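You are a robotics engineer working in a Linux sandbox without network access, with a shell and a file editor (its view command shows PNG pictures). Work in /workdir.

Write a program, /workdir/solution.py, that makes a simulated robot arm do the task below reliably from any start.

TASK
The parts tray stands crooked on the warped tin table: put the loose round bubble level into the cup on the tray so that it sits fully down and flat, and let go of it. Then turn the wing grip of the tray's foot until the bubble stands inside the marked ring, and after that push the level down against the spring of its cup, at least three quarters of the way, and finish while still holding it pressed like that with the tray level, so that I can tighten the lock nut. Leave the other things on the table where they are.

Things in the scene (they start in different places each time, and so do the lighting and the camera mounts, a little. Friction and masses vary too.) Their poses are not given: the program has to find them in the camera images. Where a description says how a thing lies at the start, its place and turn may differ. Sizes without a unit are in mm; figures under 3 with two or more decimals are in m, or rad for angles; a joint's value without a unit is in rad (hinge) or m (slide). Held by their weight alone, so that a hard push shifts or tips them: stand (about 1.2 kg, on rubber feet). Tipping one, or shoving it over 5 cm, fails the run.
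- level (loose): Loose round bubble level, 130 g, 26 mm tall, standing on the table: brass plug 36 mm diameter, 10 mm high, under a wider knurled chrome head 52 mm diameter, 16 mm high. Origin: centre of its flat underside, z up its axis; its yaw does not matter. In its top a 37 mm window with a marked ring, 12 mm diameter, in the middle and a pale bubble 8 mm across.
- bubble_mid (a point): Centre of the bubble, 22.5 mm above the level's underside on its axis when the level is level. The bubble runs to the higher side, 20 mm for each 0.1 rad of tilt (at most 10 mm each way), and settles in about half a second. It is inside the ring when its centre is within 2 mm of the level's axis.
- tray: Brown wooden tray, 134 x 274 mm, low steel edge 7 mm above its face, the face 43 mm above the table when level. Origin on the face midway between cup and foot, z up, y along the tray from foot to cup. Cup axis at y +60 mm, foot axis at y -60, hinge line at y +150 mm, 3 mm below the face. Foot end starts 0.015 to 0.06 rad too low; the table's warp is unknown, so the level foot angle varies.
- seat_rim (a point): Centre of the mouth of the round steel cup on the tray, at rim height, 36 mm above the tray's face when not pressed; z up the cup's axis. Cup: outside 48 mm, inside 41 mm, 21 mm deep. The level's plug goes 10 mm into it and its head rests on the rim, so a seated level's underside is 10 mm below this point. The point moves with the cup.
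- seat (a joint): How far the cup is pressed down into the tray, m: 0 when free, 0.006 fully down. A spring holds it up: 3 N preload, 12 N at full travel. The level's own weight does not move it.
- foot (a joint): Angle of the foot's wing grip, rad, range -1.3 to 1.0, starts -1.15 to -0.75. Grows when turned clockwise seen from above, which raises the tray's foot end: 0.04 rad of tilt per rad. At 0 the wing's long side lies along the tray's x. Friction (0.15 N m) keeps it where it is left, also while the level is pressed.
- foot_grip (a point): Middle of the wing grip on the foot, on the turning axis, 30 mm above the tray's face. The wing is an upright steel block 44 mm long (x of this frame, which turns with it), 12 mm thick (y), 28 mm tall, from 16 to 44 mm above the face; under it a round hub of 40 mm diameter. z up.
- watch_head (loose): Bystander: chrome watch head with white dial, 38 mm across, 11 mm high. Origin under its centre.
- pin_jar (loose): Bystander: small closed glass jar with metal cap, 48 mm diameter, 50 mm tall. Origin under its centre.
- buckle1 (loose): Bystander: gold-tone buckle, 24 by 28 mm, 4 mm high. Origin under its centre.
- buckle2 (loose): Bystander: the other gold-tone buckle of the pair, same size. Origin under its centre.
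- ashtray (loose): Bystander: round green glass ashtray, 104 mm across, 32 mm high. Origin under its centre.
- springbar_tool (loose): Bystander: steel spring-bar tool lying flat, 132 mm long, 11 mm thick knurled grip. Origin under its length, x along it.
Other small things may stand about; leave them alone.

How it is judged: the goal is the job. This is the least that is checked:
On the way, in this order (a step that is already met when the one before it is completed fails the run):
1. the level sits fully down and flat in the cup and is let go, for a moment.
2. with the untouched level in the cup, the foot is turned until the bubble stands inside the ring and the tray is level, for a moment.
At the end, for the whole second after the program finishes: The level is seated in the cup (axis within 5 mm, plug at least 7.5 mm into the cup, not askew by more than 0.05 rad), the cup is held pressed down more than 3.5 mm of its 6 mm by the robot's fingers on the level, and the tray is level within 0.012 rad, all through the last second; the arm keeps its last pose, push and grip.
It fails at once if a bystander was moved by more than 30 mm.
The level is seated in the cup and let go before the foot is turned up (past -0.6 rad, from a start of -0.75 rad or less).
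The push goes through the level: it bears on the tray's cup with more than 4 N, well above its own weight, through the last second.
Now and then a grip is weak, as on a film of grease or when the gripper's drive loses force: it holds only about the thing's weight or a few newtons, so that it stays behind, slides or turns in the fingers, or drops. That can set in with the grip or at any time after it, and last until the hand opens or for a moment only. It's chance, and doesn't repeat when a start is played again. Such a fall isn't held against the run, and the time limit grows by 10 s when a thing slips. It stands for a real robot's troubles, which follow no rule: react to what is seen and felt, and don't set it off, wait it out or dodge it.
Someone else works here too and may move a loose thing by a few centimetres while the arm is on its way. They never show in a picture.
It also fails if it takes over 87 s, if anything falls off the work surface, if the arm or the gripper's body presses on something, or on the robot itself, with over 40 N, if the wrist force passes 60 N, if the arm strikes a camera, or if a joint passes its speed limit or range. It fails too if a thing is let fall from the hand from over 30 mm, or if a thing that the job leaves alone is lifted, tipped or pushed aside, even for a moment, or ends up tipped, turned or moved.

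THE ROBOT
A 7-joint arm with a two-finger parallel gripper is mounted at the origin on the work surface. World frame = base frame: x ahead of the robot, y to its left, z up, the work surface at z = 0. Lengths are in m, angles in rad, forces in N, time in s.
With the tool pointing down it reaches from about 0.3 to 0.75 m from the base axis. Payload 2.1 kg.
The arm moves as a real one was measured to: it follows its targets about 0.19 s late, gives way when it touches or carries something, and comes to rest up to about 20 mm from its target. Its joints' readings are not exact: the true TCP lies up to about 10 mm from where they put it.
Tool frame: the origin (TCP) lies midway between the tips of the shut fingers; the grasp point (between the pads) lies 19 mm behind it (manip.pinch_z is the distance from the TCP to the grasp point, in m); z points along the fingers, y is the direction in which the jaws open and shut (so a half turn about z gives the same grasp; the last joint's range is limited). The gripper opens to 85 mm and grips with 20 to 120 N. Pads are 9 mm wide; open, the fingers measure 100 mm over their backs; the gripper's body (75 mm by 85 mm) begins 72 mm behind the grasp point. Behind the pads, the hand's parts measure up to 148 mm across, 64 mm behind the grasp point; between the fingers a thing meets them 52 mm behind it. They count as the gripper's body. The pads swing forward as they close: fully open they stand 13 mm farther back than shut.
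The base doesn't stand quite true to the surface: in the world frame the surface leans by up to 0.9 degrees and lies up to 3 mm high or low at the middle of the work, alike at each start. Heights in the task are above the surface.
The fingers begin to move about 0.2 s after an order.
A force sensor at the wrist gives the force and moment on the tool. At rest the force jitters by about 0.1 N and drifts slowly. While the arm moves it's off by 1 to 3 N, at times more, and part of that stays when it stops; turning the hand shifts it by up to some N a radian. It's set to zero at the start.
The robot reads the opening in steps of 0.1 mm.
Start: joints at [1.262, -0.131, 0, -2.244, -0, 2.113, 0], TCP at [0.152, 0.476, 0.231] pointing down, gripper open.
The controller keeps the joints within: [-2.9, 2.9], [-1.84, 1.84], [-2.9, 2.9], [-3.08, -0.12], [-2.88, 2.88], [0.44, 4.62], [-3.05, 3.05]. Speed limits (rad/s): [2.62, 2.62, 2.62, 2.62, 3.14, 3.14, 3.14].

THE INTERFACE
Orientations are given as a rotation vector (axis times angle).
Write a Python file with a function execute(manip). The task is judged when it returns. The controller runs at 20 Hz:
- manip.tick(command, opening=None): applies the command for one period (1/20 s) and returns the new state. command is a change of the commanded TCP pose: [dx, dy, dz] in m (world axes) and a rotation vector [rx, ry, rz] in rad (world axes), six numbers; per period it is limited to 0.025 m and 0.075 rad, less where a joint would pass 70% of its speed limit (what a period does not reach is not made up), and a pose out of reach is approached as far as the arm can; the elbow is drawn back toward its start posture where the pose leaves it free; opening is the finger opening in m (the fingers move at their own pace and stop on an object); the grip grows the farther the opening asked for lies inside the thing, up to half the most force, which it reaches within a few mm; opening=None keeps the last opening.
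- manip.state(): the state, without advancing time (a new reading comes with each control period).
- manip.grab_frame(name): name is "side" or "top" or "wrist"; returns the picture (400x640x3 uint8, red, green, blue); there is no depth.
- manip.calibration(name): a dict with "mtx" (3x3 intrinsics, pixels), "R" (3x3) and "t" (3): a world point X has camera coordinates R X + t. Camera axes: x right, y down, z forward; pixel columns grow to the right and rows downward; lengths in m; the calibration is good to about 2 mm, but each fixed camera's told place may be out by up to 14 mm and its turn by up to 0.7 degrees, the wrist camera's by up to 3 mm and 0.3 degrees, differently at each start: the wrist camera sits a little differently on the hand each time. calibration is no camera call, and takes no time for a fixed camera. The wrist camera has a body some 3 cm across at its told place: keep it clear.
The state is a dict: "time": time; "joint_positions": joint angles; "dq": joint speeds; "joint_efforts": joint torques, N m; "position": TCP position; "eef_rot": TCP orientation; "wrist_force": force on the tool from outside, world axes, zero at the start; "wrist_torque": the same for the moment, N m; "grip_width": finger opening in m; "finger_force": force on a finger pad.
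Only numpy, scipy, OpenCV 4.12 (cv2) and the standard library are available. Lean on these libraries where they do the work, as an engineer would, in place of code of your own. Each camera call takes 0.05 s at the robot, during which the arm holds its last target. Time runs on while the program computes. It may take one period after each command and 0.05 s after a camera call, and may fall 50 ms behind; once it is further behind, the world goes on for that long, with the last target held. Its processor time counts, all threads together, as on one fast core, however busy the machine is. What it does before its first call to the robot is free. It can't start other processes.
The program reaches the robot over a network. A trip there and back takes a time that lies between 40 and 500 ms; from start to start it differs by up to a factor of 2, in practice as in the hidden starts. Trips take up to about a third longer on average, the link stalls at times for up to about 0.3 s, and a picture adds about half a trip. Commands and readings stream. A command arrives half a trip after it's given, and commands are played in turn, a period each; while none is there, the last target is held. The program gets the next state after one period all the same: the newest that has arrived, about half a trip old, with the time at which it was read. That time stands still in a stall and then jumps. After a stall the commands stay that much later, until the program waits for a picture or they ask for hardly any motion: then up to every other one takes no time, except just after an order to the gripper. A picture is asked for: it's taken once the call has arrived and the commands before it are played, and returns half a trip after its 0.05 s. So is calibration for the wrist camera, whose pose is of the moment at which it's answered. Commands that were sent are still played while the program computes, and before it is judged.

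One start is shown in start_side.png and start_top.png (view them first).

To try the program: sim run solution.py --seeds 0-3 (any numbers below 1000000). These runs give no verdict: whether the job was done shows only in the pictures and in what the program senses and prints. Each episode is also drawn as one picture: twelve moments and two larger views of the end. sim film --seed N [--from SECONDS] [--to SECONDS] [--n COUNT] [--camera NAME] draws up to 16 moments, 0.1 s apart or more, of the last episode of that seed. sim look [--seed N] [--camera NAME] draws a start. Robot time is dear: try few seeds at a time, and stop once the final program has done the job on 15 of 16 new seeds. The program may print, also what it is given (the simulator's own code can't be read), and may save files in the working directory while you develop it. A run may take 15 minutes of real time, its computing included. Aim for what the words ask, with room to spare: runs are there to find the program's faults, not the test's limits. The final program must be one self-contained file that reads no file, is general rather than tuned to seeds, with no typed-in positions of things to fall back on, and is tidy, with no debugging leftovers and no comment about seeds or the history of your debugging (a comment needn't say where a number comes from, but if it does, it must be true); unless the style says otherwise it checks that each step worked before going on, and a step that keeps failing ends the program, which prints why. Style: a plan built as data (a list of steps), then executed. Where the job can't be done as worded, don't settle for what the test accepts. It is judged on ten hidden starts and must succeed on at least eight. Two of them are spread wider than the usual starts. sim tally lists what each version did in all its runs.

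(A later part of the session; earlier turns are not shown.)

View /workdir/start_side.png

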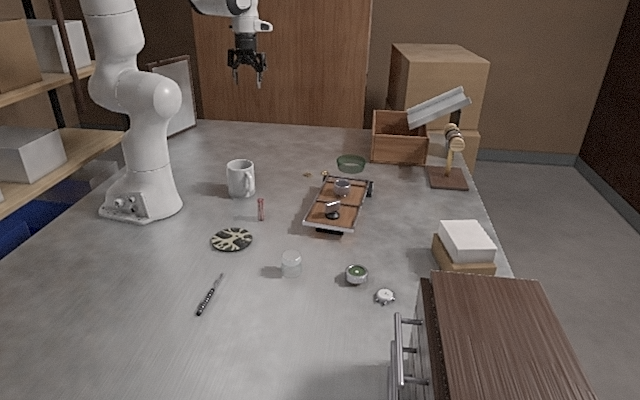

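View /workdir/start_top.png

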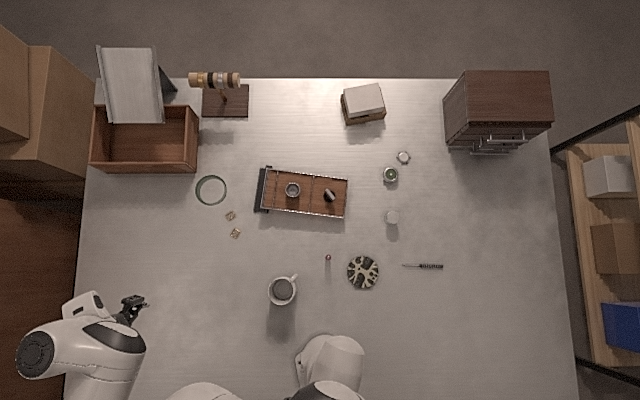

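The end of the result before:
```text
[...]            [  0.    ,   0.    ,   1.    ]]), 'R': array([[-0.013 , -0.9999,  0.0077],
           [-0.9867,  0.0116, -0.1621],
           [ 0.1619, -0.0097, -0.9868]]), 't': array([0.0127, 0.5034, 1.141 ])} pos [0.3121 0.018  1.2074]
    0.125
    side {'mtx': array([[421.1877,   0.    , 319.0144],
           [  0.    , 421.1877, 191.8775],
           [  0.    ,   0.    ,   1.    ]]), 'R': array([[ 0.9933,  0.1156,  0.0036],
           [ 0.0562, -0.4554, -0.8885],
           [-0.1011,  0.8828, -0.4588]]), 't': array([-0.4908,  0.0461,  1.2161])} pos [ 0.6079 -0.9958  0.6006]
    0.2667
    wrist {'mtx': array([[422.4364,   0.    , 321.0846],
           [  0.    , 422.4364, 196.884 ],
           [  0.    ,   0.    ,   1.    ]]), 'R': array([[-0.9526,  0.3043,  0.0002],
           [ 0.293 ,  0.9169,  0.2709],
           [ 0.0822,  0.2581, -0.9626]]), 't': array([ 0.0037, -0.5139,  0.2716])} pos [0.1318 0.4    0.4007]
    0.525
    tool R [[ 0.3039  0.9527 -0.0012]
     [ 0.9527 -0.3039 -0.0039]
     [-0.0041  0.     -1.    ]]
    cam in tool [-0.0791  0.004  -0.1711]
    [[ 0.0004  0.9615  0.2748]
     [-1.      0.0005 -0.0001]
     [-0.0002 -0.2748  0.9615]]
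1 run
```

```bash
cd /workdir; cat > p1.py <<'E'
import numpy as np, cv2, pickle
from scipy.spatial.transform import Rotation as Ro
np.set_printoptions(precision=4,suppress=True,linewidth=160)
def down(yaw): return Ro.from_euler('z',yaw)*Ro.from_euler('x',np.pi)
def execute(m):
    log=[];shots=[]
    s=m.state(); C={'p':s['position'].copy(),'r':Ro.from_rotvec(s['eef_rot'])}
    def tick(p,r,o=None):
        s=m.tick(np.r_[p-C['p'],(r*C['r'].inv()).as_rotvec()],o); C['p']=p;C['r']=r; log.append((p.copy(),r.as_rotvec(),s)); return s
    def move(p,r,T,w=1.0,o=None):
        p0,r0=C['p'],C['r']; n=int(T*20); d=(r*r0.inv()).as_rotvec(); p=np.array(p)
        for i in range(1,n+1):
            u=i/n;u=u*u*(3-2*u); tick(p0+u*(p-p0),Ro.from_rotvec(u*d)*r0,o)
        for i in range(int(w*20)): s=tick(p,r,o)
        print('%.2f'%s['time'],'err',(s['position']-p)*1000,(Ro.from_rotvec(s['eef_rot'])*r.inv()).as_rotvec(),s['wrist_force'])
    def shot():
        im=m.grab_frame('wrist');k=m.calibration('wrist');shots.append((im,k,m.state()))
    k=m.calibration('top')
    def bp(u,v,z):
        o=-k['R'].T@k['t']; d=k['R'].T@np.linalg.solve(k['mtx'],[u,v,1]); return o+d*(z-o[2])/d[2]
    cup=bp(322,155,.079);wing=bp(357,168,.08);lev=bp(394,181,.026);print(cup,wing,lev)
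    mid=(cup+wing)/2
    move([mid[0]+.02,mid[1],.2],down(0),2.5);shot()
    move([cup[0],cup[1],.13],down(0),1);shot()
    move([cup[0]+.003,cup[1],.13],down(0),.2)
    move([cup[0]+.006,cup[1],.13],down(0),.2)
    move([cup[0]+.006,cup[1]+.003,.13],down(0),.2)
    move([cup[0]+.006,cup[1]+.006,.13],down(0),.2)
    move([cup[0]+.006,cup[1]+.006,.127],down(0),.2)
    move([cup[0]+.006,cup[1]+.006,.124],down(0),.2)
    move([wing[0],wing[1],.13],down(0.6),1.2);shot()
    move([lev[0]+.02,lev[1],.13],down(0),1.2);shot()
    move([lev[0],lev[1],.06],down(0),1);shot()
    move([lev[0],lev[1],.12],down(0),1,o=0.03);shot()
    move([lev[0],lev[1],.12],down(0),.1,o=0.0);shot()
    pickle.dump((log,shots),open('d/p1.pkl','wb'))
E
sim run p1.py --seeds 0; python3 -c "
import pickle,cv2,numpy as np
l,s=pickle.load(open('d/p1.pkl','rb'))
im=[x[0][...,::-1] for x in s]; im.append(cv2.resize(cv2.imread('pics/look_1.png')[110:235,260:460],(640,400),interpolation=cv2.INTER_CUBIC))
cv2.imwrite('m.png',np.vstack([np.hstack(im[i:i+2]) for i in range(0,8,2)]))"
```

View /workdir/m.png

```text
seed 0: ran (25.29 s)
  peaks (forces smoothed over 0.04 s; joint_speed as a share of its limit): {'wrist_N': 1.08, 'joint_speed': 0.31}
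  printed:
    [0.6434 0.0074 0.079 ] [ 0.5993 -0.103   0.08  ] [ 0.5676 -0.2299  0.026 ]
    3.47 err [ 0.7835  3.0145 -5.8856] [ 0.0084 -0.0179  0.008 ] [ 4.5322 -5.0815  0.0148]
    5.73 err [-1.3255  2.5362 -3.1622] [0.0099 0.0105 0.0161] [ 4.8002 -5.3062  0.0547]
    7.17 err [-4.1955  2.5949 -4.1459] [0.0106 0.0108 0.0162] [ 4.7212 -4.874  -0.2369]
    8.38 err [-6.3315  2.6911 -3.6567] [0.011  0.0094 0.0164] [ 5.2004 -4.7194 -0.5871]
    9.57 err [-6.3     2.635  -3.6909] [0.0109 0.0096 0.0164] [ 4.87   -5.1292 -0.0703]
    10.78 err [-6.304   2.6079 -3.6803] [0.0109 0.0096 0.0164] [ 4.9477 -4.9934  0.029 ]
    11.97 err [-6.3201  2.5927 -0.7148] [0.0109 0.0097 0.0163] [ 4.8968 -5.2241 -0.1116]
    13.18 err [-5.8589  2.562  -0.8381] [0.0107 0.0099 0.0162] [ 5.0722 -4.8648 -0.0941]
    15.38 err [ 3.9358  2.9127 -6.0943] [ 0.0131  0.0144 -0.0237] [ 3.563  -2.153  -0.1254]
    17.82 err [-5.5266  1.382  -1.9562] [-0.0062 -0.0006  0.0228] [ 4.5939 -5.0921 -0.3378]
    20.13 err [-1.1325  1.4753 -1.6943] [0.0061 0.0097 0.0097] [ 4.8441 -4.9093  0.1154]
    22.37 err [ 4.324   1.6874 -7.3417] [ 0.0058 -0.0196  0.0108] [ 5.0712 -4.6967 -0.1873]
    23.70 err [ 4.301   1.6934 -7.3835] [ 0.0061 -0.0196  0.012 ] [ 5.0602 -5.013  -0.1052]
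seed 0 drawn, picture: /workdir/pics/film_2_0.png
1 run
```

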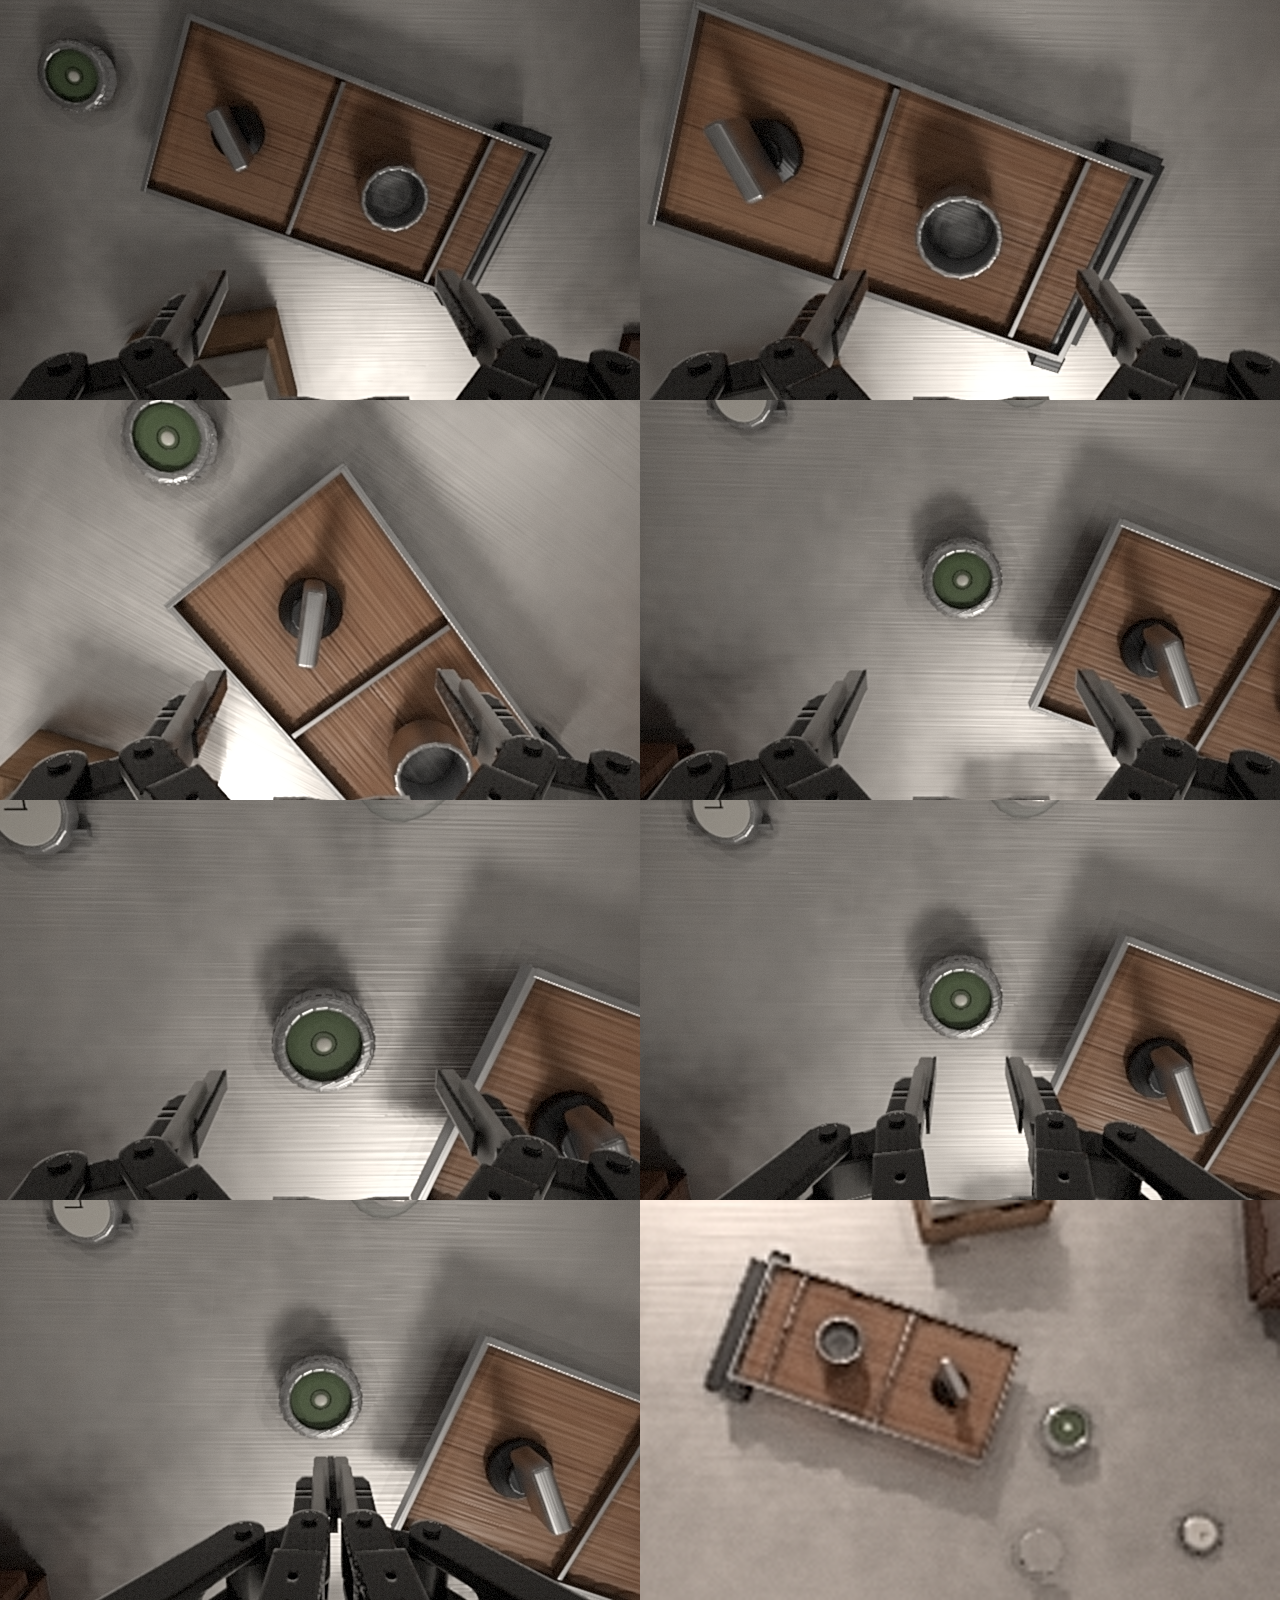

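```bash
cd /workdir; cat > kin.py <<'E'
import numpy as np
from scipy.spatial.transform import Rotation as Ro
DH=[(0,.333,0),(0,0,-np.pi/2),(0,.316,np.pi/2),(.0825,0,np.pi/2),(-.0825,.384,-np.pi/2),(0,0,np.pi/2),(.088,0,np.pi/2)]
def frames(q):
    T=np.eye(4);F=[]
    for (a,d,al),t in zip(DH,q):
        ca,sa,c,s=np.cos(al),np.sin(al),np.cos(t),np.sin(t)
        T=T@np.array([[c,-s,0,a],[s*ca,c*ca,-sa,-sa*d],[s*sa,c*sa,ca,ca*d],[0,0,0,1]]);F.append(T)
    return F
def jac(q,p):
    F=frames(q); return np.array([np.r_[np.cross(T[:3,2],p-T[:3,3]),T[:3,2]] for T in F]).T
E
cat > plot.py <<'E'
import cv2,numpy as np
def plot(fn,t,panels,W=1400,H=150):
    ims=[];cols=[(0,0,220),(0,150,0),(220,0,0),(0,0,0),(0,150,200),(200,0,200),(150,150,0)]
    for name,Y in panels:
        Y=np.asarray(Y,float).reshape(len(t),-1);im=np.full((H,W,3),255,np.uint8);lo,hi=np.nanmin(Y),np.nanmax(Y)+1e-9
        X=(t-t[0])/(t[-1]-t[0])*(W-1)
        for k in range(int(t[0])+1,int(t[-1])+1):
            x=int((k-t[0])/(t[-1]-t[0])*(W-1));cv2.line(im,(x,0),(x,H),(225,)*3);cv2.putText(im,str(k),(x,H-3),0,.3,(90,)*3)
        if lo<0<hi: y=int(H-5-(0-lo)/(hi-lo)*(H-10));cv2.line(im,(0,y),(W,y),(180,)*3)
        for j in range(Y.shape[1]): cv2.polylines(im,[np.c_[X,H-5-(Y[:,j]-lo)/(hi-lo)*(H-10)].astype(np.int32)],False,cols[j],1,cv2.LINE_AA)
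        cv2.putText(im,f'{name} [{lo:.4g},{hi:.4g}]',(5,12),0,.45,(0,0,0));im[-1]=0;ims.append(im)
    cv2.imwrite(fn,np.vstack(ims))
E
python3 -c "
import pickle,numpy as np
from kin import *
from plot import plot
np.set_printoptions(precision=4,suppress=True,linewidth=160)
l,sh=pickle.load(open('d/p1.pkl','rb'))
t=np.array([x[2]['time'] for x in l]);E=[];Q=[]
for i,(p,r,s) in enumerate(l):
    q=s['joint_positions'];T=frames(q)[-1]
    if i%100==0: print(T[:3,:3].T@(s['position']-T[:3,3]),Ro.from_matrix(T[:3,:3].T@Ro.from_rotvec(s['eef_rot']).as_matrix()).as_rotvec(),q)
    e=np.r_[p-s['position'],(Ro.from_rotvec(r)*Ro.from_rotvec(s['eef_rot']).inv()).as_rotvec()]
    E.append(np.linalg.pinv(jac(q,s['position']))@e);Q.append(q)
E=np.array(E);Q=np.array(Q)
dq=np.array([x[2]['dq'] for x in l])
plot('m.png',t,[(f'j{j+1} err, dq/10',np.c_[np.clip(E[:,j],-.03,.03),np.clip(dq[:,j]/10,-.03,.03)]) for j in range(7)]+[('F',[x[2]['wrist_force'] for x in l]),('w',[x[2]['grip_width'] for x in l])])
for im,k,s in sh:
    R=Ro.from_rotvec(s['eef_rot']).as_matrix();print(R.T@(-k['R'].T@k['t']-s['position']),Ro.from_matrix(R.T@k['R'].T).as_rotvec())
"
```

View /workdir/m.png

```text
[-0.     -0.      0.2984] [ 0. -0. -0.] [ 1.262  -0.127  -0.     -2.2437  0.      2.1126 -0.    ]
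[ 0.     -0.      0.2984] [ 0. -0.  0.] [ 0.1569  0.4098 -0.1611 -1.8078  0.0913  2.2006 -0.0617]
[ 0.     -0.      0.2984] [0. 0. 0.] [ 0.0581  0.4098 -0.0412 -1.805   0.034   2.2047 -0.0165]
[ 0.     -0.      0.2984] [0. 0. 0.] [-0.1631  0.3289 -0.0057 -1.9345  0.016   2.2471 -0.755 ]
[ 0.     -0.      0.2984] [0. 0. 0.] [-0.3377  0.3644 -0.0485 -1.9691  0.0378  2.3478 -0.4188]
[-0.0792  0.004  -0.1711] [-0.2184  0.2186 -1.5592]
[-0.0791  0.004  -0.1711] [-0.2184  0.2186 -1.5593]
[-0.0791  0.004  -0.1711] [-0.2184  0.2187 -1.5593]
[-0.0791  0.004  -0.1711] [-0.2184  0.2186 -1.5593]
[-0.0791  0.004  -0.1711] [-0.2184  0.2186 -1.5593]
[-0.0791  0.004  -0.1711] [-0.2184  0.2187 -1.5593]
[-0.0791  0.004  -0.1711] [-0.2184  0.2187 -1.5593]
```

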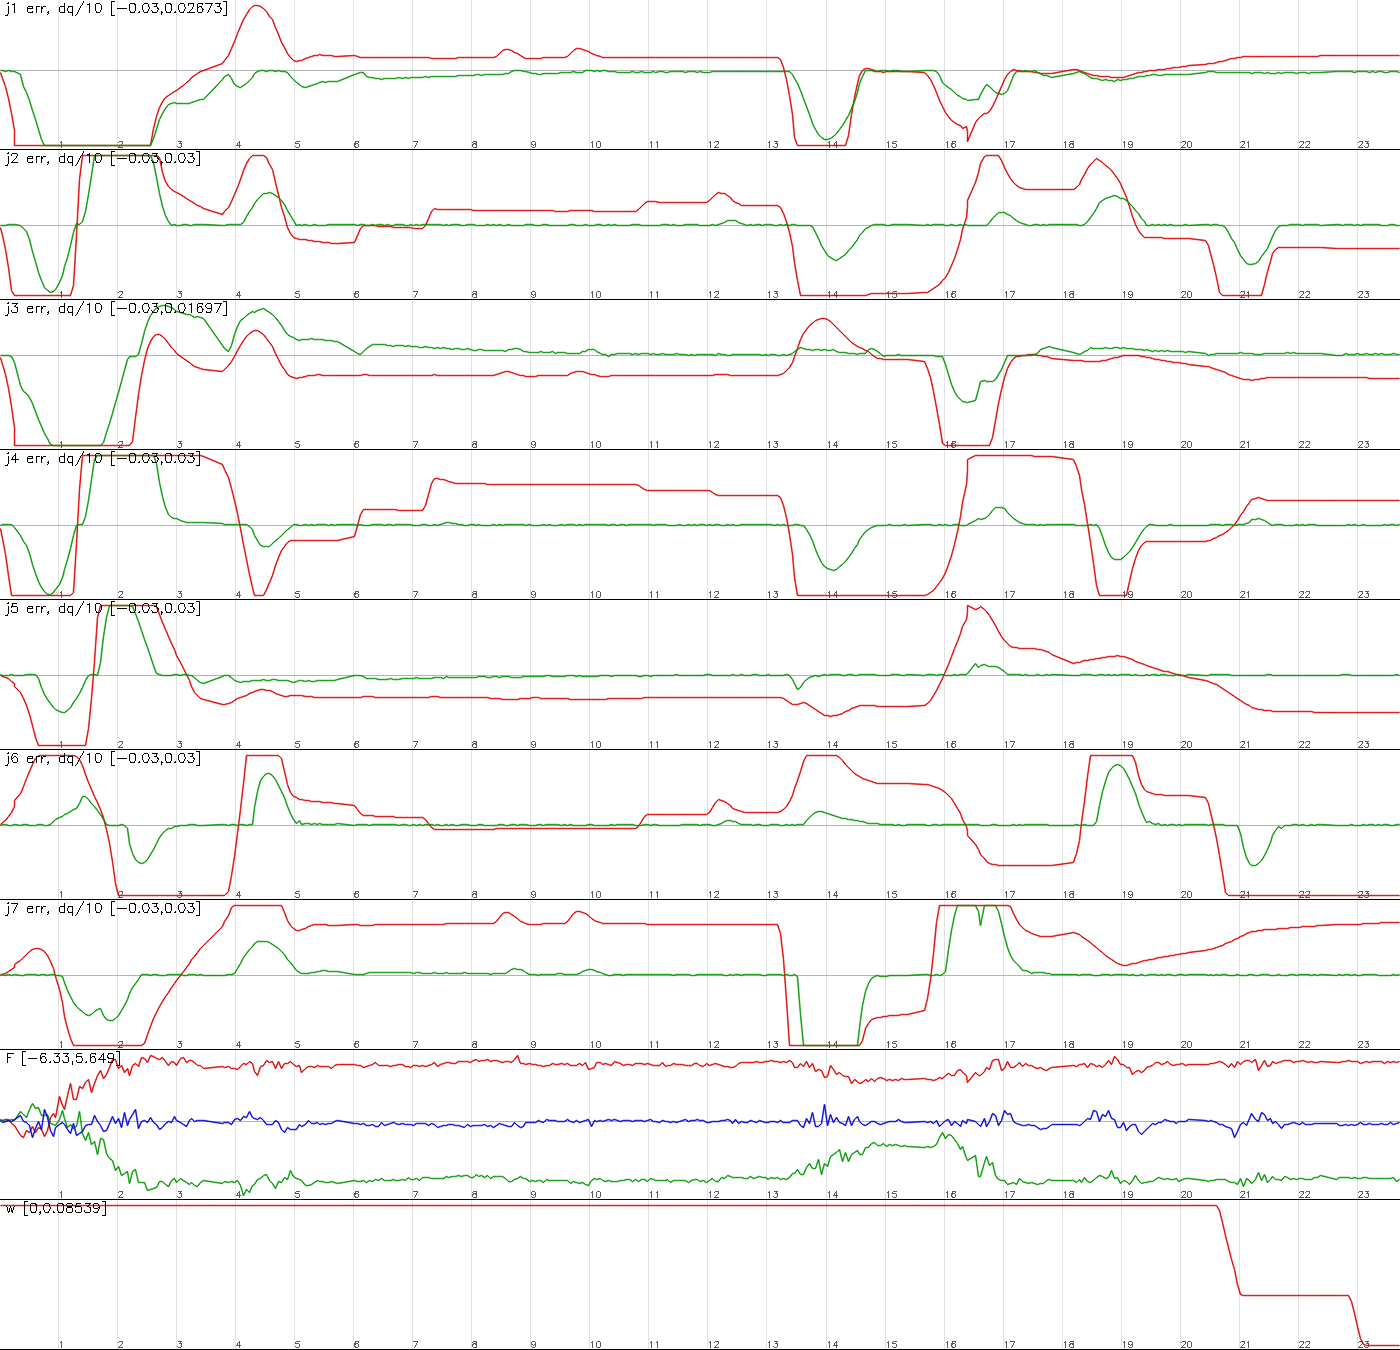

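```bash
cd /workdir; cat > a1.py <<'E'
import pickle,numpy as np
from kin import *
from plot import plot
np.set_printoptions(precision=3,suppress=True,linewidth=160)
l,sh=pickle.load(open('d/p1.pkl','rb'))
t=np.array([x[2]['time'] for x in l]);print(np.diff(t)[:40])
tau=np.array([x[2]['joint_efforts'] for x in l]);T=[];T2=[]
for i,(p,r,s) in enumerate(l):
    q=s['joint_positions'];J=jac(q,s['position']);Jf=jac(q,frames(q)[-1][:3,3]+.107*frames(q)[-1][:3,2])
    e=np.r_[p-s['position'],(Ro.from_rotvec(r)*Ro.from_rotvec(s['eef_rot']).inv()).as_rotvec()]
    eq=np.linalg.pinv(J)@e
    T.append((Jf.T@np.diag([400]*3+[15]*3)@Jf+np.diag([40,30,50,25,35,25,10]))@eq);T2.append((Jf.T@np.diag([750]*3+[15]*3)@Jf+np.diag([40,30,50,25,35,25,10]))@eq)
T=np.array(T);T2=np.array(T2)
dq=np.array([x[2]['dq'] for x in l])
m=t>4.8
plot('m.png',t[m],[(f'j{j+1} tau,model400,750,dq',np.clip(np.c_[tau[:,j]-tau[140,j],T[:,j],T2[:,j],dq[:,j]*20],-4,4)[m]) for j in range(7)],H=180)
E
python3 a1.py
```

View /workdir/m.png

```text
[0.05  0.05  0.05  0.05  0.05  0.    0.1   0.05  0.042 0.05  0.058 0.05  0.05  0.05  0.05  0.05  0.05  0.05  0.042 0.058 0.05  0.05  0.05  0.05  0.05  0.05
 0.05  0.05  0.05  0.05  0.05  0.05  0.05  0.05  0.05  0.05  0.05  0.05  0.05  0.05 ]
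```

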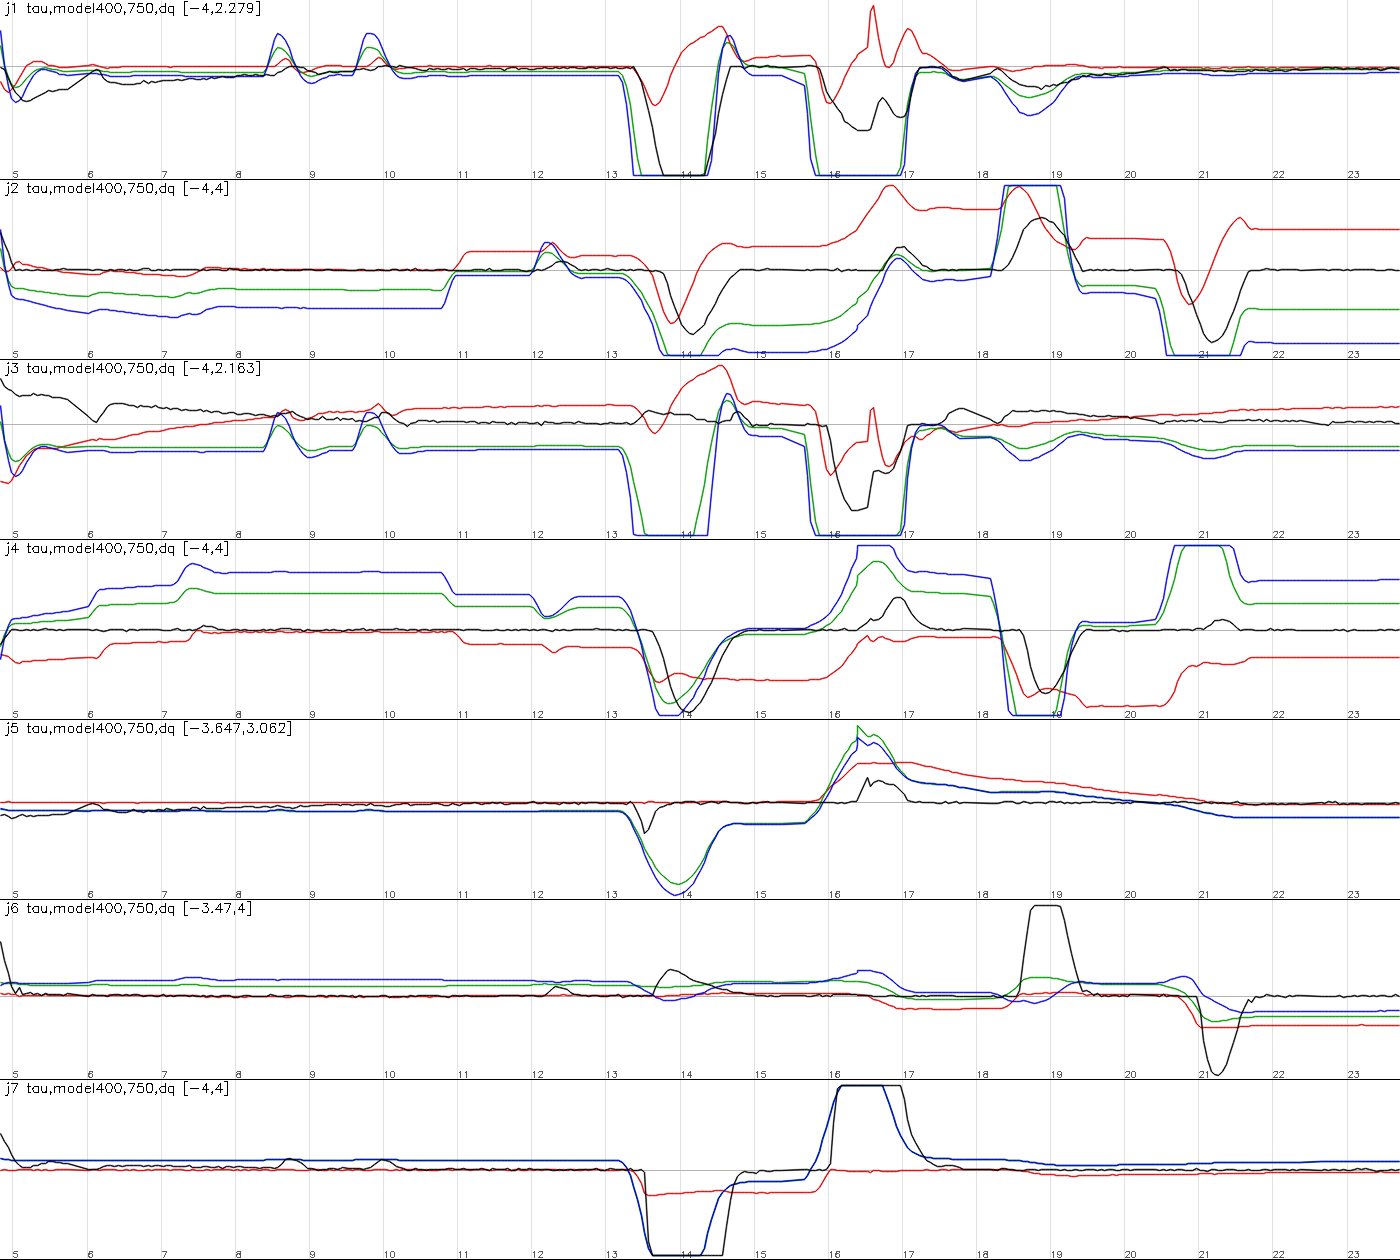

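```bash
cd /workdir; cat > a2.py <<'E'
import pickle,cv2,numpy as np
l,s=pickle.load(open('d/p1.pkl','rb'))
def z(i,u,v,r): return cv2.resize(s[i][0][max(v-r,0):max(v-r,0)+2*r,u-r:u+r,::-1],(520,520),interpolation=cv2.INTER_CUBIC)
im=[z(4,324,240,60),z(2,168,45,50),z(3,322,180,50),z(1,320,236,55),z(2,312,220,60),z(1,115,158,60)]
cv2.imwrite('m.png',np.vstack([np.hstack(im[:3]),np.hstack(im[3:])]))
E
python3 a2.py
```

View /workdir/m.png

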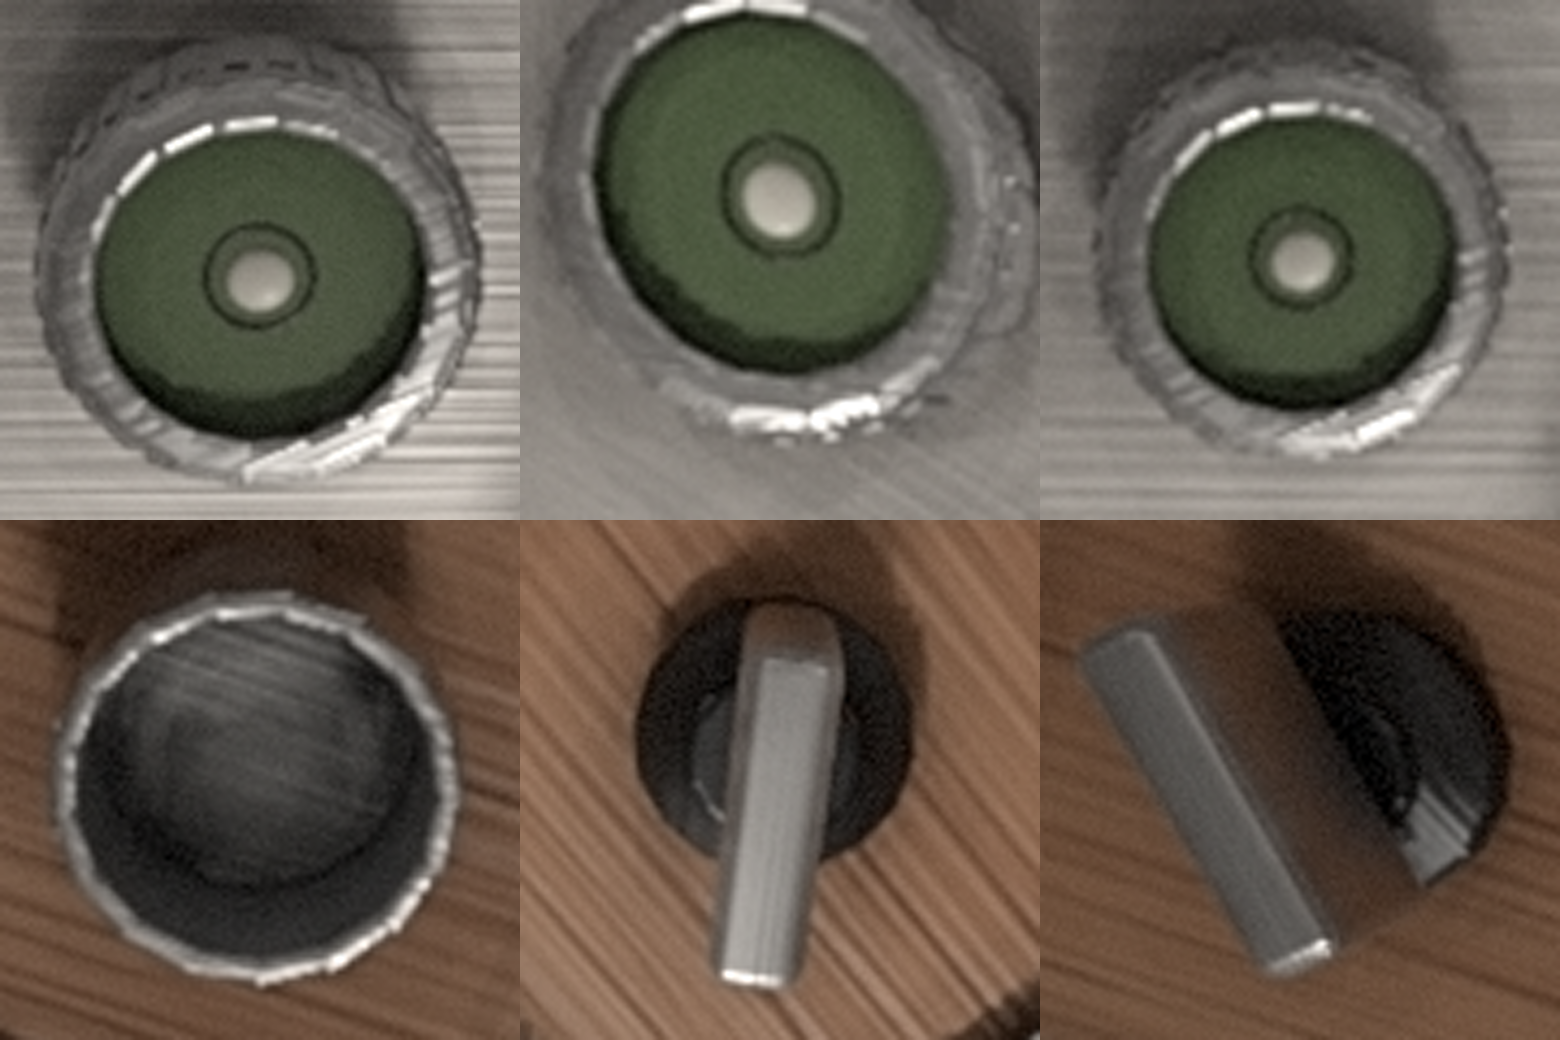

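```bash
cd /workdir; cat > a3.py <<'E'
import pickle,cv2,numpy as np
from scipy.optimize import least_squares
from scipy.ndimage import map_coordinates,gaussian_filter1d
np.set_printoptions(precision=2,suppress=True,linewidth=160)
l,S=pickle.load(open('d/p1.pkl','rb'))
def proj(k,P):
    c=(P@k['R'].T+k['t'])@k['mtx'].T;return c[...,:2]/c[...,2:]
def org(k): return -k['R'].T@k['t']
def bp(k,u,v,z):
    o=org(k);d=k['R'].T@np.linalg.solve(k['mtx'],[u,v,1]);return o+d*(z-o[2])/d[2]
def fit(im,k,c,r,mode,spans=(.004,.002,.0012)):
    a=np.linspace(0,2*np.pi,96,endpoint=False);D=np.c_[np.cos(a),np.sin(a),0*a]
    for sp in spans:
        rs=np.arange(-sp-.001,sp+.001,.0001);uv=proj(k,c+D[:,None]*(r+rs)[None,:,None])
        p=map_coordinates(im,[uv[...,1],uv[...,0]],order=1)
        g={'edge':lambda:gaussian_filter1d(p,3,axis=1,order=1),'ridge':lambda:-gaussian_filter1d(p,7,axis=1,order=2),'valley':lambda:gaussian_filter1d(p,4,axis=1,order=2)}[mode]()
        j=g[:,10:-10].argmax(1)+10;P=(c+D*(r+rs[j])[:,None])[:,:2]
        f=least_squares(lambda x:np.linalg.norm(P-x[:2],axis=1)-x[2],[*c[:2],r],loss='cauchy',f_scale=.0003,x_scale=.001)
        o=org(k);c=o+(np.r_[f.x[:2],c[2]]-o)*r/f.x[2]
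    return c,np.median(abs(f.fun))
def tri(O,C):
    A=0;b=0
    for o,c in zip(O,C):
        d=(c-o)/np.linalg.norm(c-o);M=np.eye(3)-np.outer(d,d);A=A+M;b=b+M@o
    X=np.linalg.solve(A,b);print(' tri',X*1000)
    for o,c in zip(O,C):
        d=(c-o)/np.linalg.norm(c-o);print('   res',((X-o)-d*(d@(X-o)))*1000,'scale %.4f'%(np.linalg.norm(X-o)/np.linalg.norm(c-o)))
for name,views,r,z,mode in [('win',[(0,72,75),(2,167,38),(3,322,180),(4,324,245),(5,321,200),(6,320,200)],.0185,.026,'edge'),('ring',[(0,74,76),(2,168,38),(3,322,180),(4,324,244),(5,321,200),(6,320,200)],.006,.023,'valley'),('cup',[(0,394,198),(1,319,237),(2,432,372)],.02225,.075,'ridge')]:
    O=[];C=[];print(name)
    for i,u,v in views:
        im,k,s=S[i];g=np.log(im[...,2].astype(np.float32)+25)
        c,e=fit(g,k,bp(k,u,v,z),r,mode,*([(.001,.001)],) [0] if name=='ring' else []);print(i,c*1000,'%.2f'%(e*1000));O.append(org(k));C.append(c)
    tri(O,C)
# rectified tray
im,k,s=S[0]
xs,ys=np.meshgrid(np.arange(.5,.76,.0004),np.arange(-.22,.16,.0004),indexing='ij')
uv=proj(k,np.dstack([xs,ys,0*xs+.048])).astype(np.float32)
cv2.imwrite('m.png',cv2.remap(im[...,::-1],uv[...,0],uv[...,1],cv2.INTER_CUBIC))
E
python3 a3.py
```

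View /workdir/m.png

```text
win
0 [ 568.06 -228.83   43.84] 0.29
2 [ 567.65 -229.57   42.18] 0.19
3 [ 566.29 -232.23   41.13] 0.19
4 [ 565.95 -230.84   40.07] 0.11
5 [ 565.98 -232.17   40.71] 0.10
6 [ 566.   -232.18   40.7 ] 0.11
 tri [ 567.68 -231.89   36.5 ]
   res [-0.54  0.77 -0.44] scale 1.0216
   res [-0.57 -0.48  0.09] scale 1.0228
   res [0.23 0.32 0.06] scale 1.0182
   res [ 0.25 -1.11  0.08] scale 1.0193
   res [0.33 0.25 0.11] scale 1.0179
   res [0.31 0.25 0.1 ] scale 1.0178
ring
0 [ 567.91 -227.39   43.63] 0.11
2 [ 567.3  -228.95   41.41] 0.10
3 [ 565.71 -232.42   39.72] 0.07
4 [ 565.15 -231.01   38.64] 0.07
5 [ 565.62 -232.3    38.35] 0.06
6 [ 565.31 -232.33   39.34] 0.06
 tri [ 567.56 -232.04   33.29]
   res [-0.58  0.79 -0.45] scale 1.0309
   res [-0.58 -0.5   0.1 ] scale 1.0323
   res [0.27 0.36 0.07] scale 1.0250
   res [ 0.25 -1.12  0.08] scale 1.0284
   res [0.32 0.22 0.1 ] scale 1.0212
   res [0.32 0.24 0.1 ] scale 1.0254
cup
0 [648.59   4.12  79.28] 0.12
1 [648.5    5.42  81.21] 0.19
2 [651.43  10.4   72.58] 0.35
 tri [648.41   4.89  79.89]
   res [-0.04  0.86  0.16] scale 0.9984
   res [-0.52 -0.54 -0.21] scale 1.0052
   res [ 0.56 -0.32  0.05] scale 0.9674
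```

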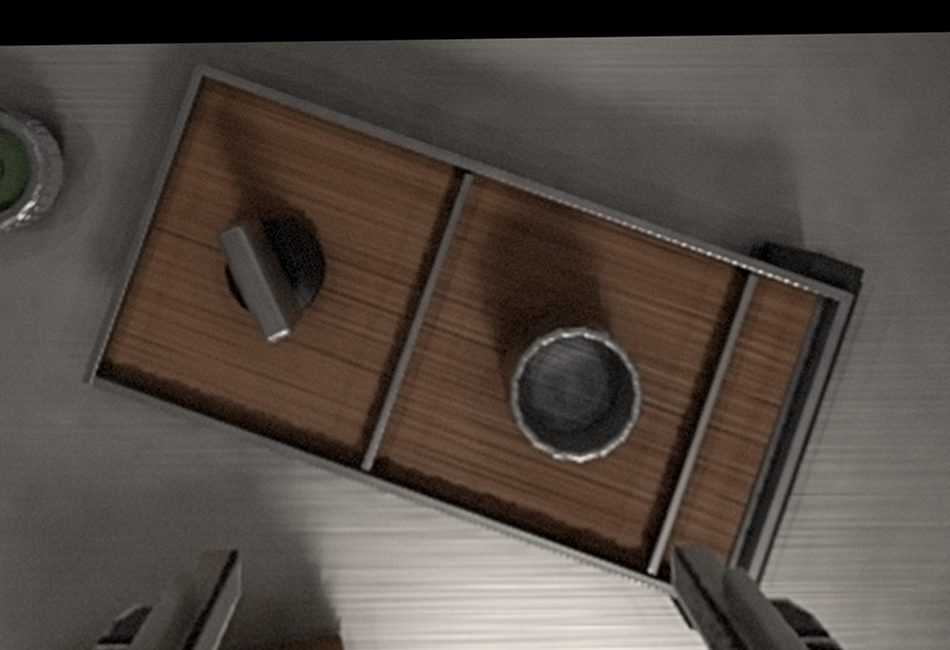

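```bash
cd /workdir; cat > fake.py <<'E'
import numpy as np,pickle
from kin import *
MS=[4.97,.65,3.23,3.59,1.23,1.67,.74+1.2];CM=[[0,0,-.05],[0,-.03,0],[.03,.04,-.07],[-.05,.1,.03],[0,.04,-.04],[.06,0,0],[0,0,.13]];IN=[.02,.02,.03,.025,.025,.004,.006]
Q0=np.array([1.262,-.131,0,-2.244,0,2.113,0])
def fk(q):
    F=frames(q);T=F[-1];p=T[:3,3]+.2984*T[:3,2];Z=np.array([f[:3,2] for f in F]);O=np.array([f[:3,3] for f in F])
    return p,T[:3,:3],(lambda x:np.r_[np.cross(Z,x-O).T,Z.T]),F
class Fake:
    def __init__(s,f=(.35,.85,.5,.85,.8,.65,.45),b=(0,-1,0,.8,.3,-.1,0),trip=1,tf=.06,ext=None):
        s.q=Q0.copy();s.v=np.zeros(7);s.qt=Q0.copy();s.qf=Q0.copy();s.f=np.array(f);s.b=np.array(b);s.t=0;s.tf=tf;s.ext=ext;s.F=np.zeros(3);s.pinch_z=.0187
        s.p,s.R=fk(s.q)[:2];s.buf=[s.read()]*(trip+1)
    def read(s):
        p,R=fk(s.q)[:2];return dict(time=s.t,position=p,eef_rot=Ro.from_matrix(R).as_rotvec(),joint_positions=s.q.copy(),dq=s.v.copy(),wrist_force=s.F.copy(),wrist_torque=np.zeros(3),grip_width=.085,finger_force=0)
    def state(s): return s.buf[0]
    def tick(s,c,opening=None):
        s.p=s.p+c[:3];s.R=Ro.from_rotvec(c[3:]).as_matrix()@s.R
        for i in range(2):
            p,R,Jf,_=fk(s.qt);J=Jf(p);P=np.linalg.pinv(J)
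            s.qt=s.qt+P@np.r_[s.p-p,Ro.from_matrix(s.R@R.T).as_rotvec()]+(i==0)*.025*(np.eye(7)-P@J)@(Q0-s.qt)
        p,R,Jf,F=fk(s.q);J=Jf(p-.1914*R[:,2]);Jt=Jf(p);M=np.eye(7)*.1
        for i in range(7):
            A=Jf(F[i][:3,3]+F[i][:3,:3]@CM[i]);A[:,i+1:]=0;M+=MS[i]*A[:3].T@A[:3]+IN[i]*A[3:].T@A[3:]
        K=J.T@np.diag([400]*3+[15]*3)@J+np.diag([40,30,50,25,35,25,10]);D=J.T@np.diag([37]*3+[2]*3)@J+np.diag([4,6,5,5,3,2,1]);h=.005;q0=s.q.copy()
        for k in range(10):
            s.qf+=(s.qt-s.qf)*h/s.tf
            if s.ext: s.F=s.ext(p+Jt[:3]@(s.q-q0))
            A=M+h*D;r=M@s.v+h*(K@(s.qf-s.q)-s.b+Jt[:3].T@s.F);v=s.v.copy()
            for it in range(6):
                for j in range(7):
                    x=r[j]-A[j]@v+A[j,j]*v[j];v[j]=np.sign(x)*max(abs(x)-h*s.f[j],0)/A[j,j]
            s.v=v;s.q=s.q+h*v
        s.t+=.05;s.buf=s.buf[1:]+[s.read()];return s.buf[0]
if __name__=='__main__':
    from plot import plot
    l,_=pickle.load(open('d/p1.pkl','rb'));m=Fake(trip=2);p0=l[0][2]['position'];r0=Ro.from_rotvec(l[0][2]['eef_rot']);A=[];B=[]
    for p,r,s in l:
        r=Ro.from_rotvec(r);z=m.tick(np.r_[p-p0,(r*r0.inv()).as_rotvec()]);p0,r0=p,r
        for L,y in((A,s),(B,z)):L.append(np.r_[np.clip(y['position']-p,-.02,.02),np.clip((Ro.from_rotvec(y['eef_rot'])*r.inv()).as_rotvec(),-.05,.05)])
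    A=np.array(A);B=np.array(B);plot('m.png',np.arange(len(A))*.05,[(n,np.c_[A[:,i],B[:,i]]) for i,n in enumerate('x y z rx ry rz'.split())])
E
time python3 fake.py
```

View /workdir/m.png

```text

real	0m1.225s
user	0m1.738s
sys	0m0.044s
```

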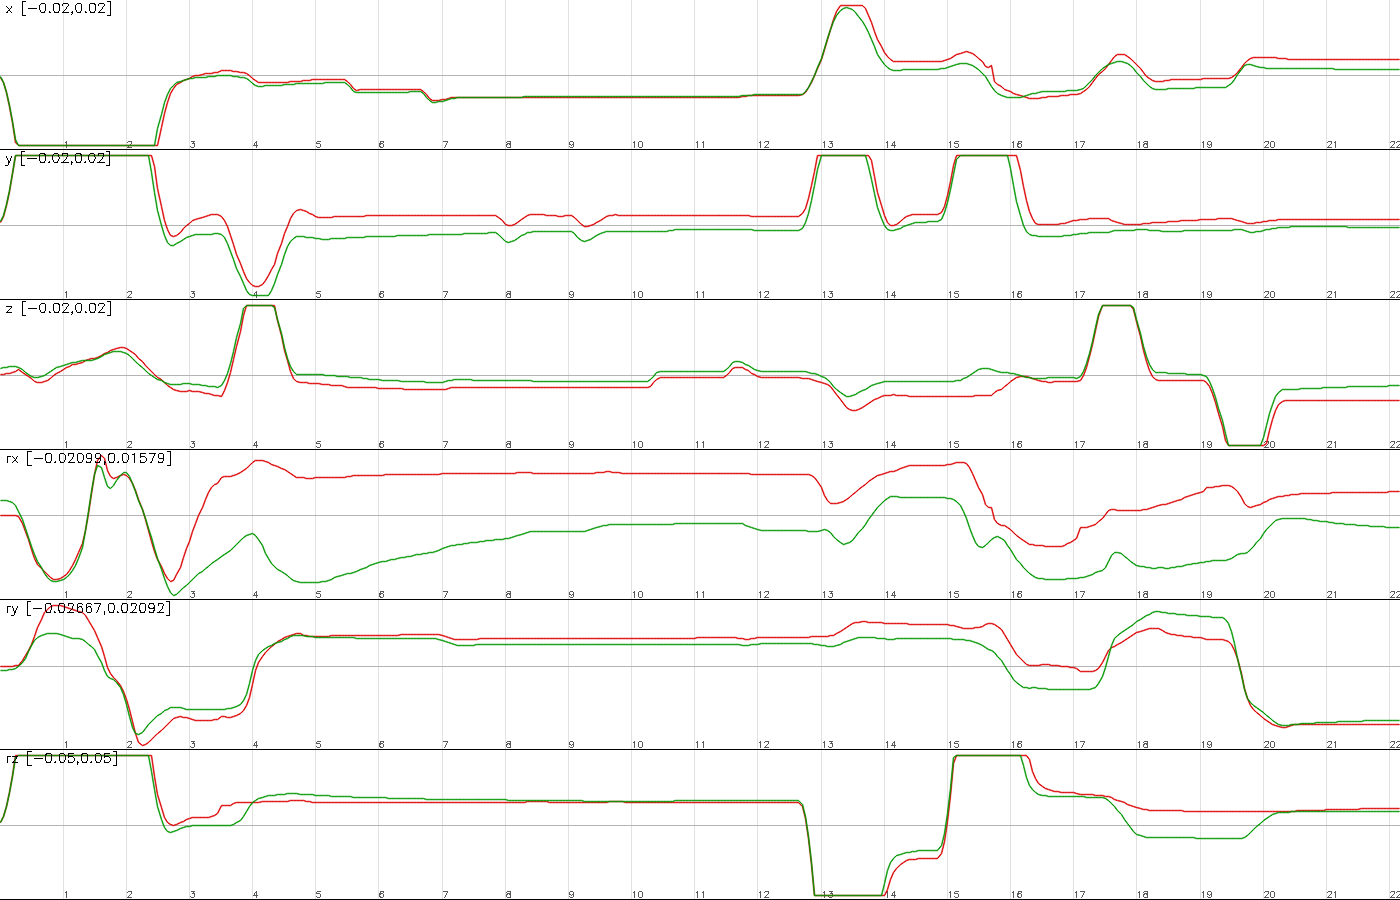

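```bash
cd /workdir; cat > t1.py <<'E'
import numpy as np,sys
from fake import *
from multiprocessing import Pool
np.set_printoptions(precision=2,suppress=True,linewidth=160)
FL=Ro.from_euler('x',np.pi)
def rot(p): return Ro.from_rotvec([p[3],p[4],0])*Ro.from_euler('z',p[5])*FL
def pose(s):
    R=Ro.from_rotvec(s['eef_rot']).as_matrix();return np.r_[s['position'],R[1,2],-R[0,2],np.arctan2(R[1,0],R[0,0])]
class Arm:
    def __init__(s,m,ki,kr,W,sat):
        s.m=m;s.s=m.state();s.ref=pose(s.s);s.cmd=s.ref.copy();s.trim=np.zeros(6);s.h=[s.ref];s.ki=np.array([ki]*3+[kr]*3);s.W=W;s.sat=sat
    def step(s,ref):
        s.ref=ref;s.h=(s.h+[ref])[-s.W:];x=pose(s.s);e=np.clip(x,np.min(s.h,0),np.max(s.h,0))-x
        lim=np.array([s.sat]*3+[s.sat*6]*3)
        s.trim+=.05*s.ki*np.clip(e,-lim,lim);c=ref+s.trim
        s.s=s.m.tick(np.r_[c[:3]-s.cmd[:3],(rot(c)*rot(s.cmd).inv()).as_rotvec()]);s.cmd=c
    def move(s,p,T):
        p0=s.ref;p=np.r_[p[:3],0,0,p[3]];n=int(T*20)
        for i in range(1,n+1):u=i/n;s.step(p0+(p-p0)*u*u*(3-2*u))
    def settle(s,tol,T):
        ok=0
        for i in range(int(T*20)):
            s.step(s.ref);ok=ok+1 if np.linalg.norm((pose(s.s)-s.ref)[:2])<tol else 0
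            if ok>=3:break
        return i*.05
def run(a):
    ki,kr,sat,seed=a;g=np.random.default_rng(seed);trip=int(g.integers(1,6))
    m=Fake(f=np.array((.35,.85,.5,.85,.8,.65,.45))*g.uniform(.7,1.4,7),b=np.array((0,-1,0,.8,.3,-.1,0))+g.normal(0,.3,7),trip=trip)
    A=Arm(m,ki,kr,trip+5,sat);x,y=g.uniform(.47,.68),g.uniform(-.1,.15)
    A.move([x,-.25,.13,0],2.5);A.move([x+.03,y,.125,0],1.5);A.settle(.003,.6)
    A.move([x,y,.09,0],.8);t=A.settle(.0008,2.5);E=[];r=A.ref.copy()
    for i in range(30):
        r=r-[0,0,.0008,0,0,0];A.step(r);E.append(pose(m.read())-r)
    E=np.array(E);return t,np.linalg.norm(E[8:22,:2],axis=1).max()*1000,abs(E[-1,3:5]).max()*100
if __name__=='__main__':
  with Pool(4) as P:
    for ki,kr,sat in [(1.5,1.5,.01),(2.5,1.5,.004),(2.5,0,.004),(2.5,2.5,.004),(4,2,.002),(4,.5,.002),(6,2,.0012),(3,1,.003)]:
        r=np.array(P.map(run,[(ki,kr,sat,i) for i in range(20)]));print(ki,kr,sat,r.mean(0),r.max(0))
E
OMP_NUM_THREADS=1 python3 t1.py
```

```text
1.5 1.5 0.01 [2.12 2.36 0.74] [2.45 4.84 1.29]
2.5 1.5 0.004 [2.23 2.1  0.81] [2.45 4.55 1.36]
2.5 0 0.004 [2.22 2.1  1.56] [2.45 4.3  3.43]
2.5 2.5 0.004 [2.44 2.54 0.7 ] [2.45 8.14 1.94]
4 2 0.002 [2.07 3.14 0.81] [2.45 6.7  1.58]
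4 0.5 0.002 [2.08 2.59 0.93] [2.45 4.96 1.8 ]
6 2 0.0012 [2.35 3.43 1.03] [2.45 8.46 1.67]
3 1 0.003 [2.13 2.1  0.94] [2.45 4.91 1.68]
```

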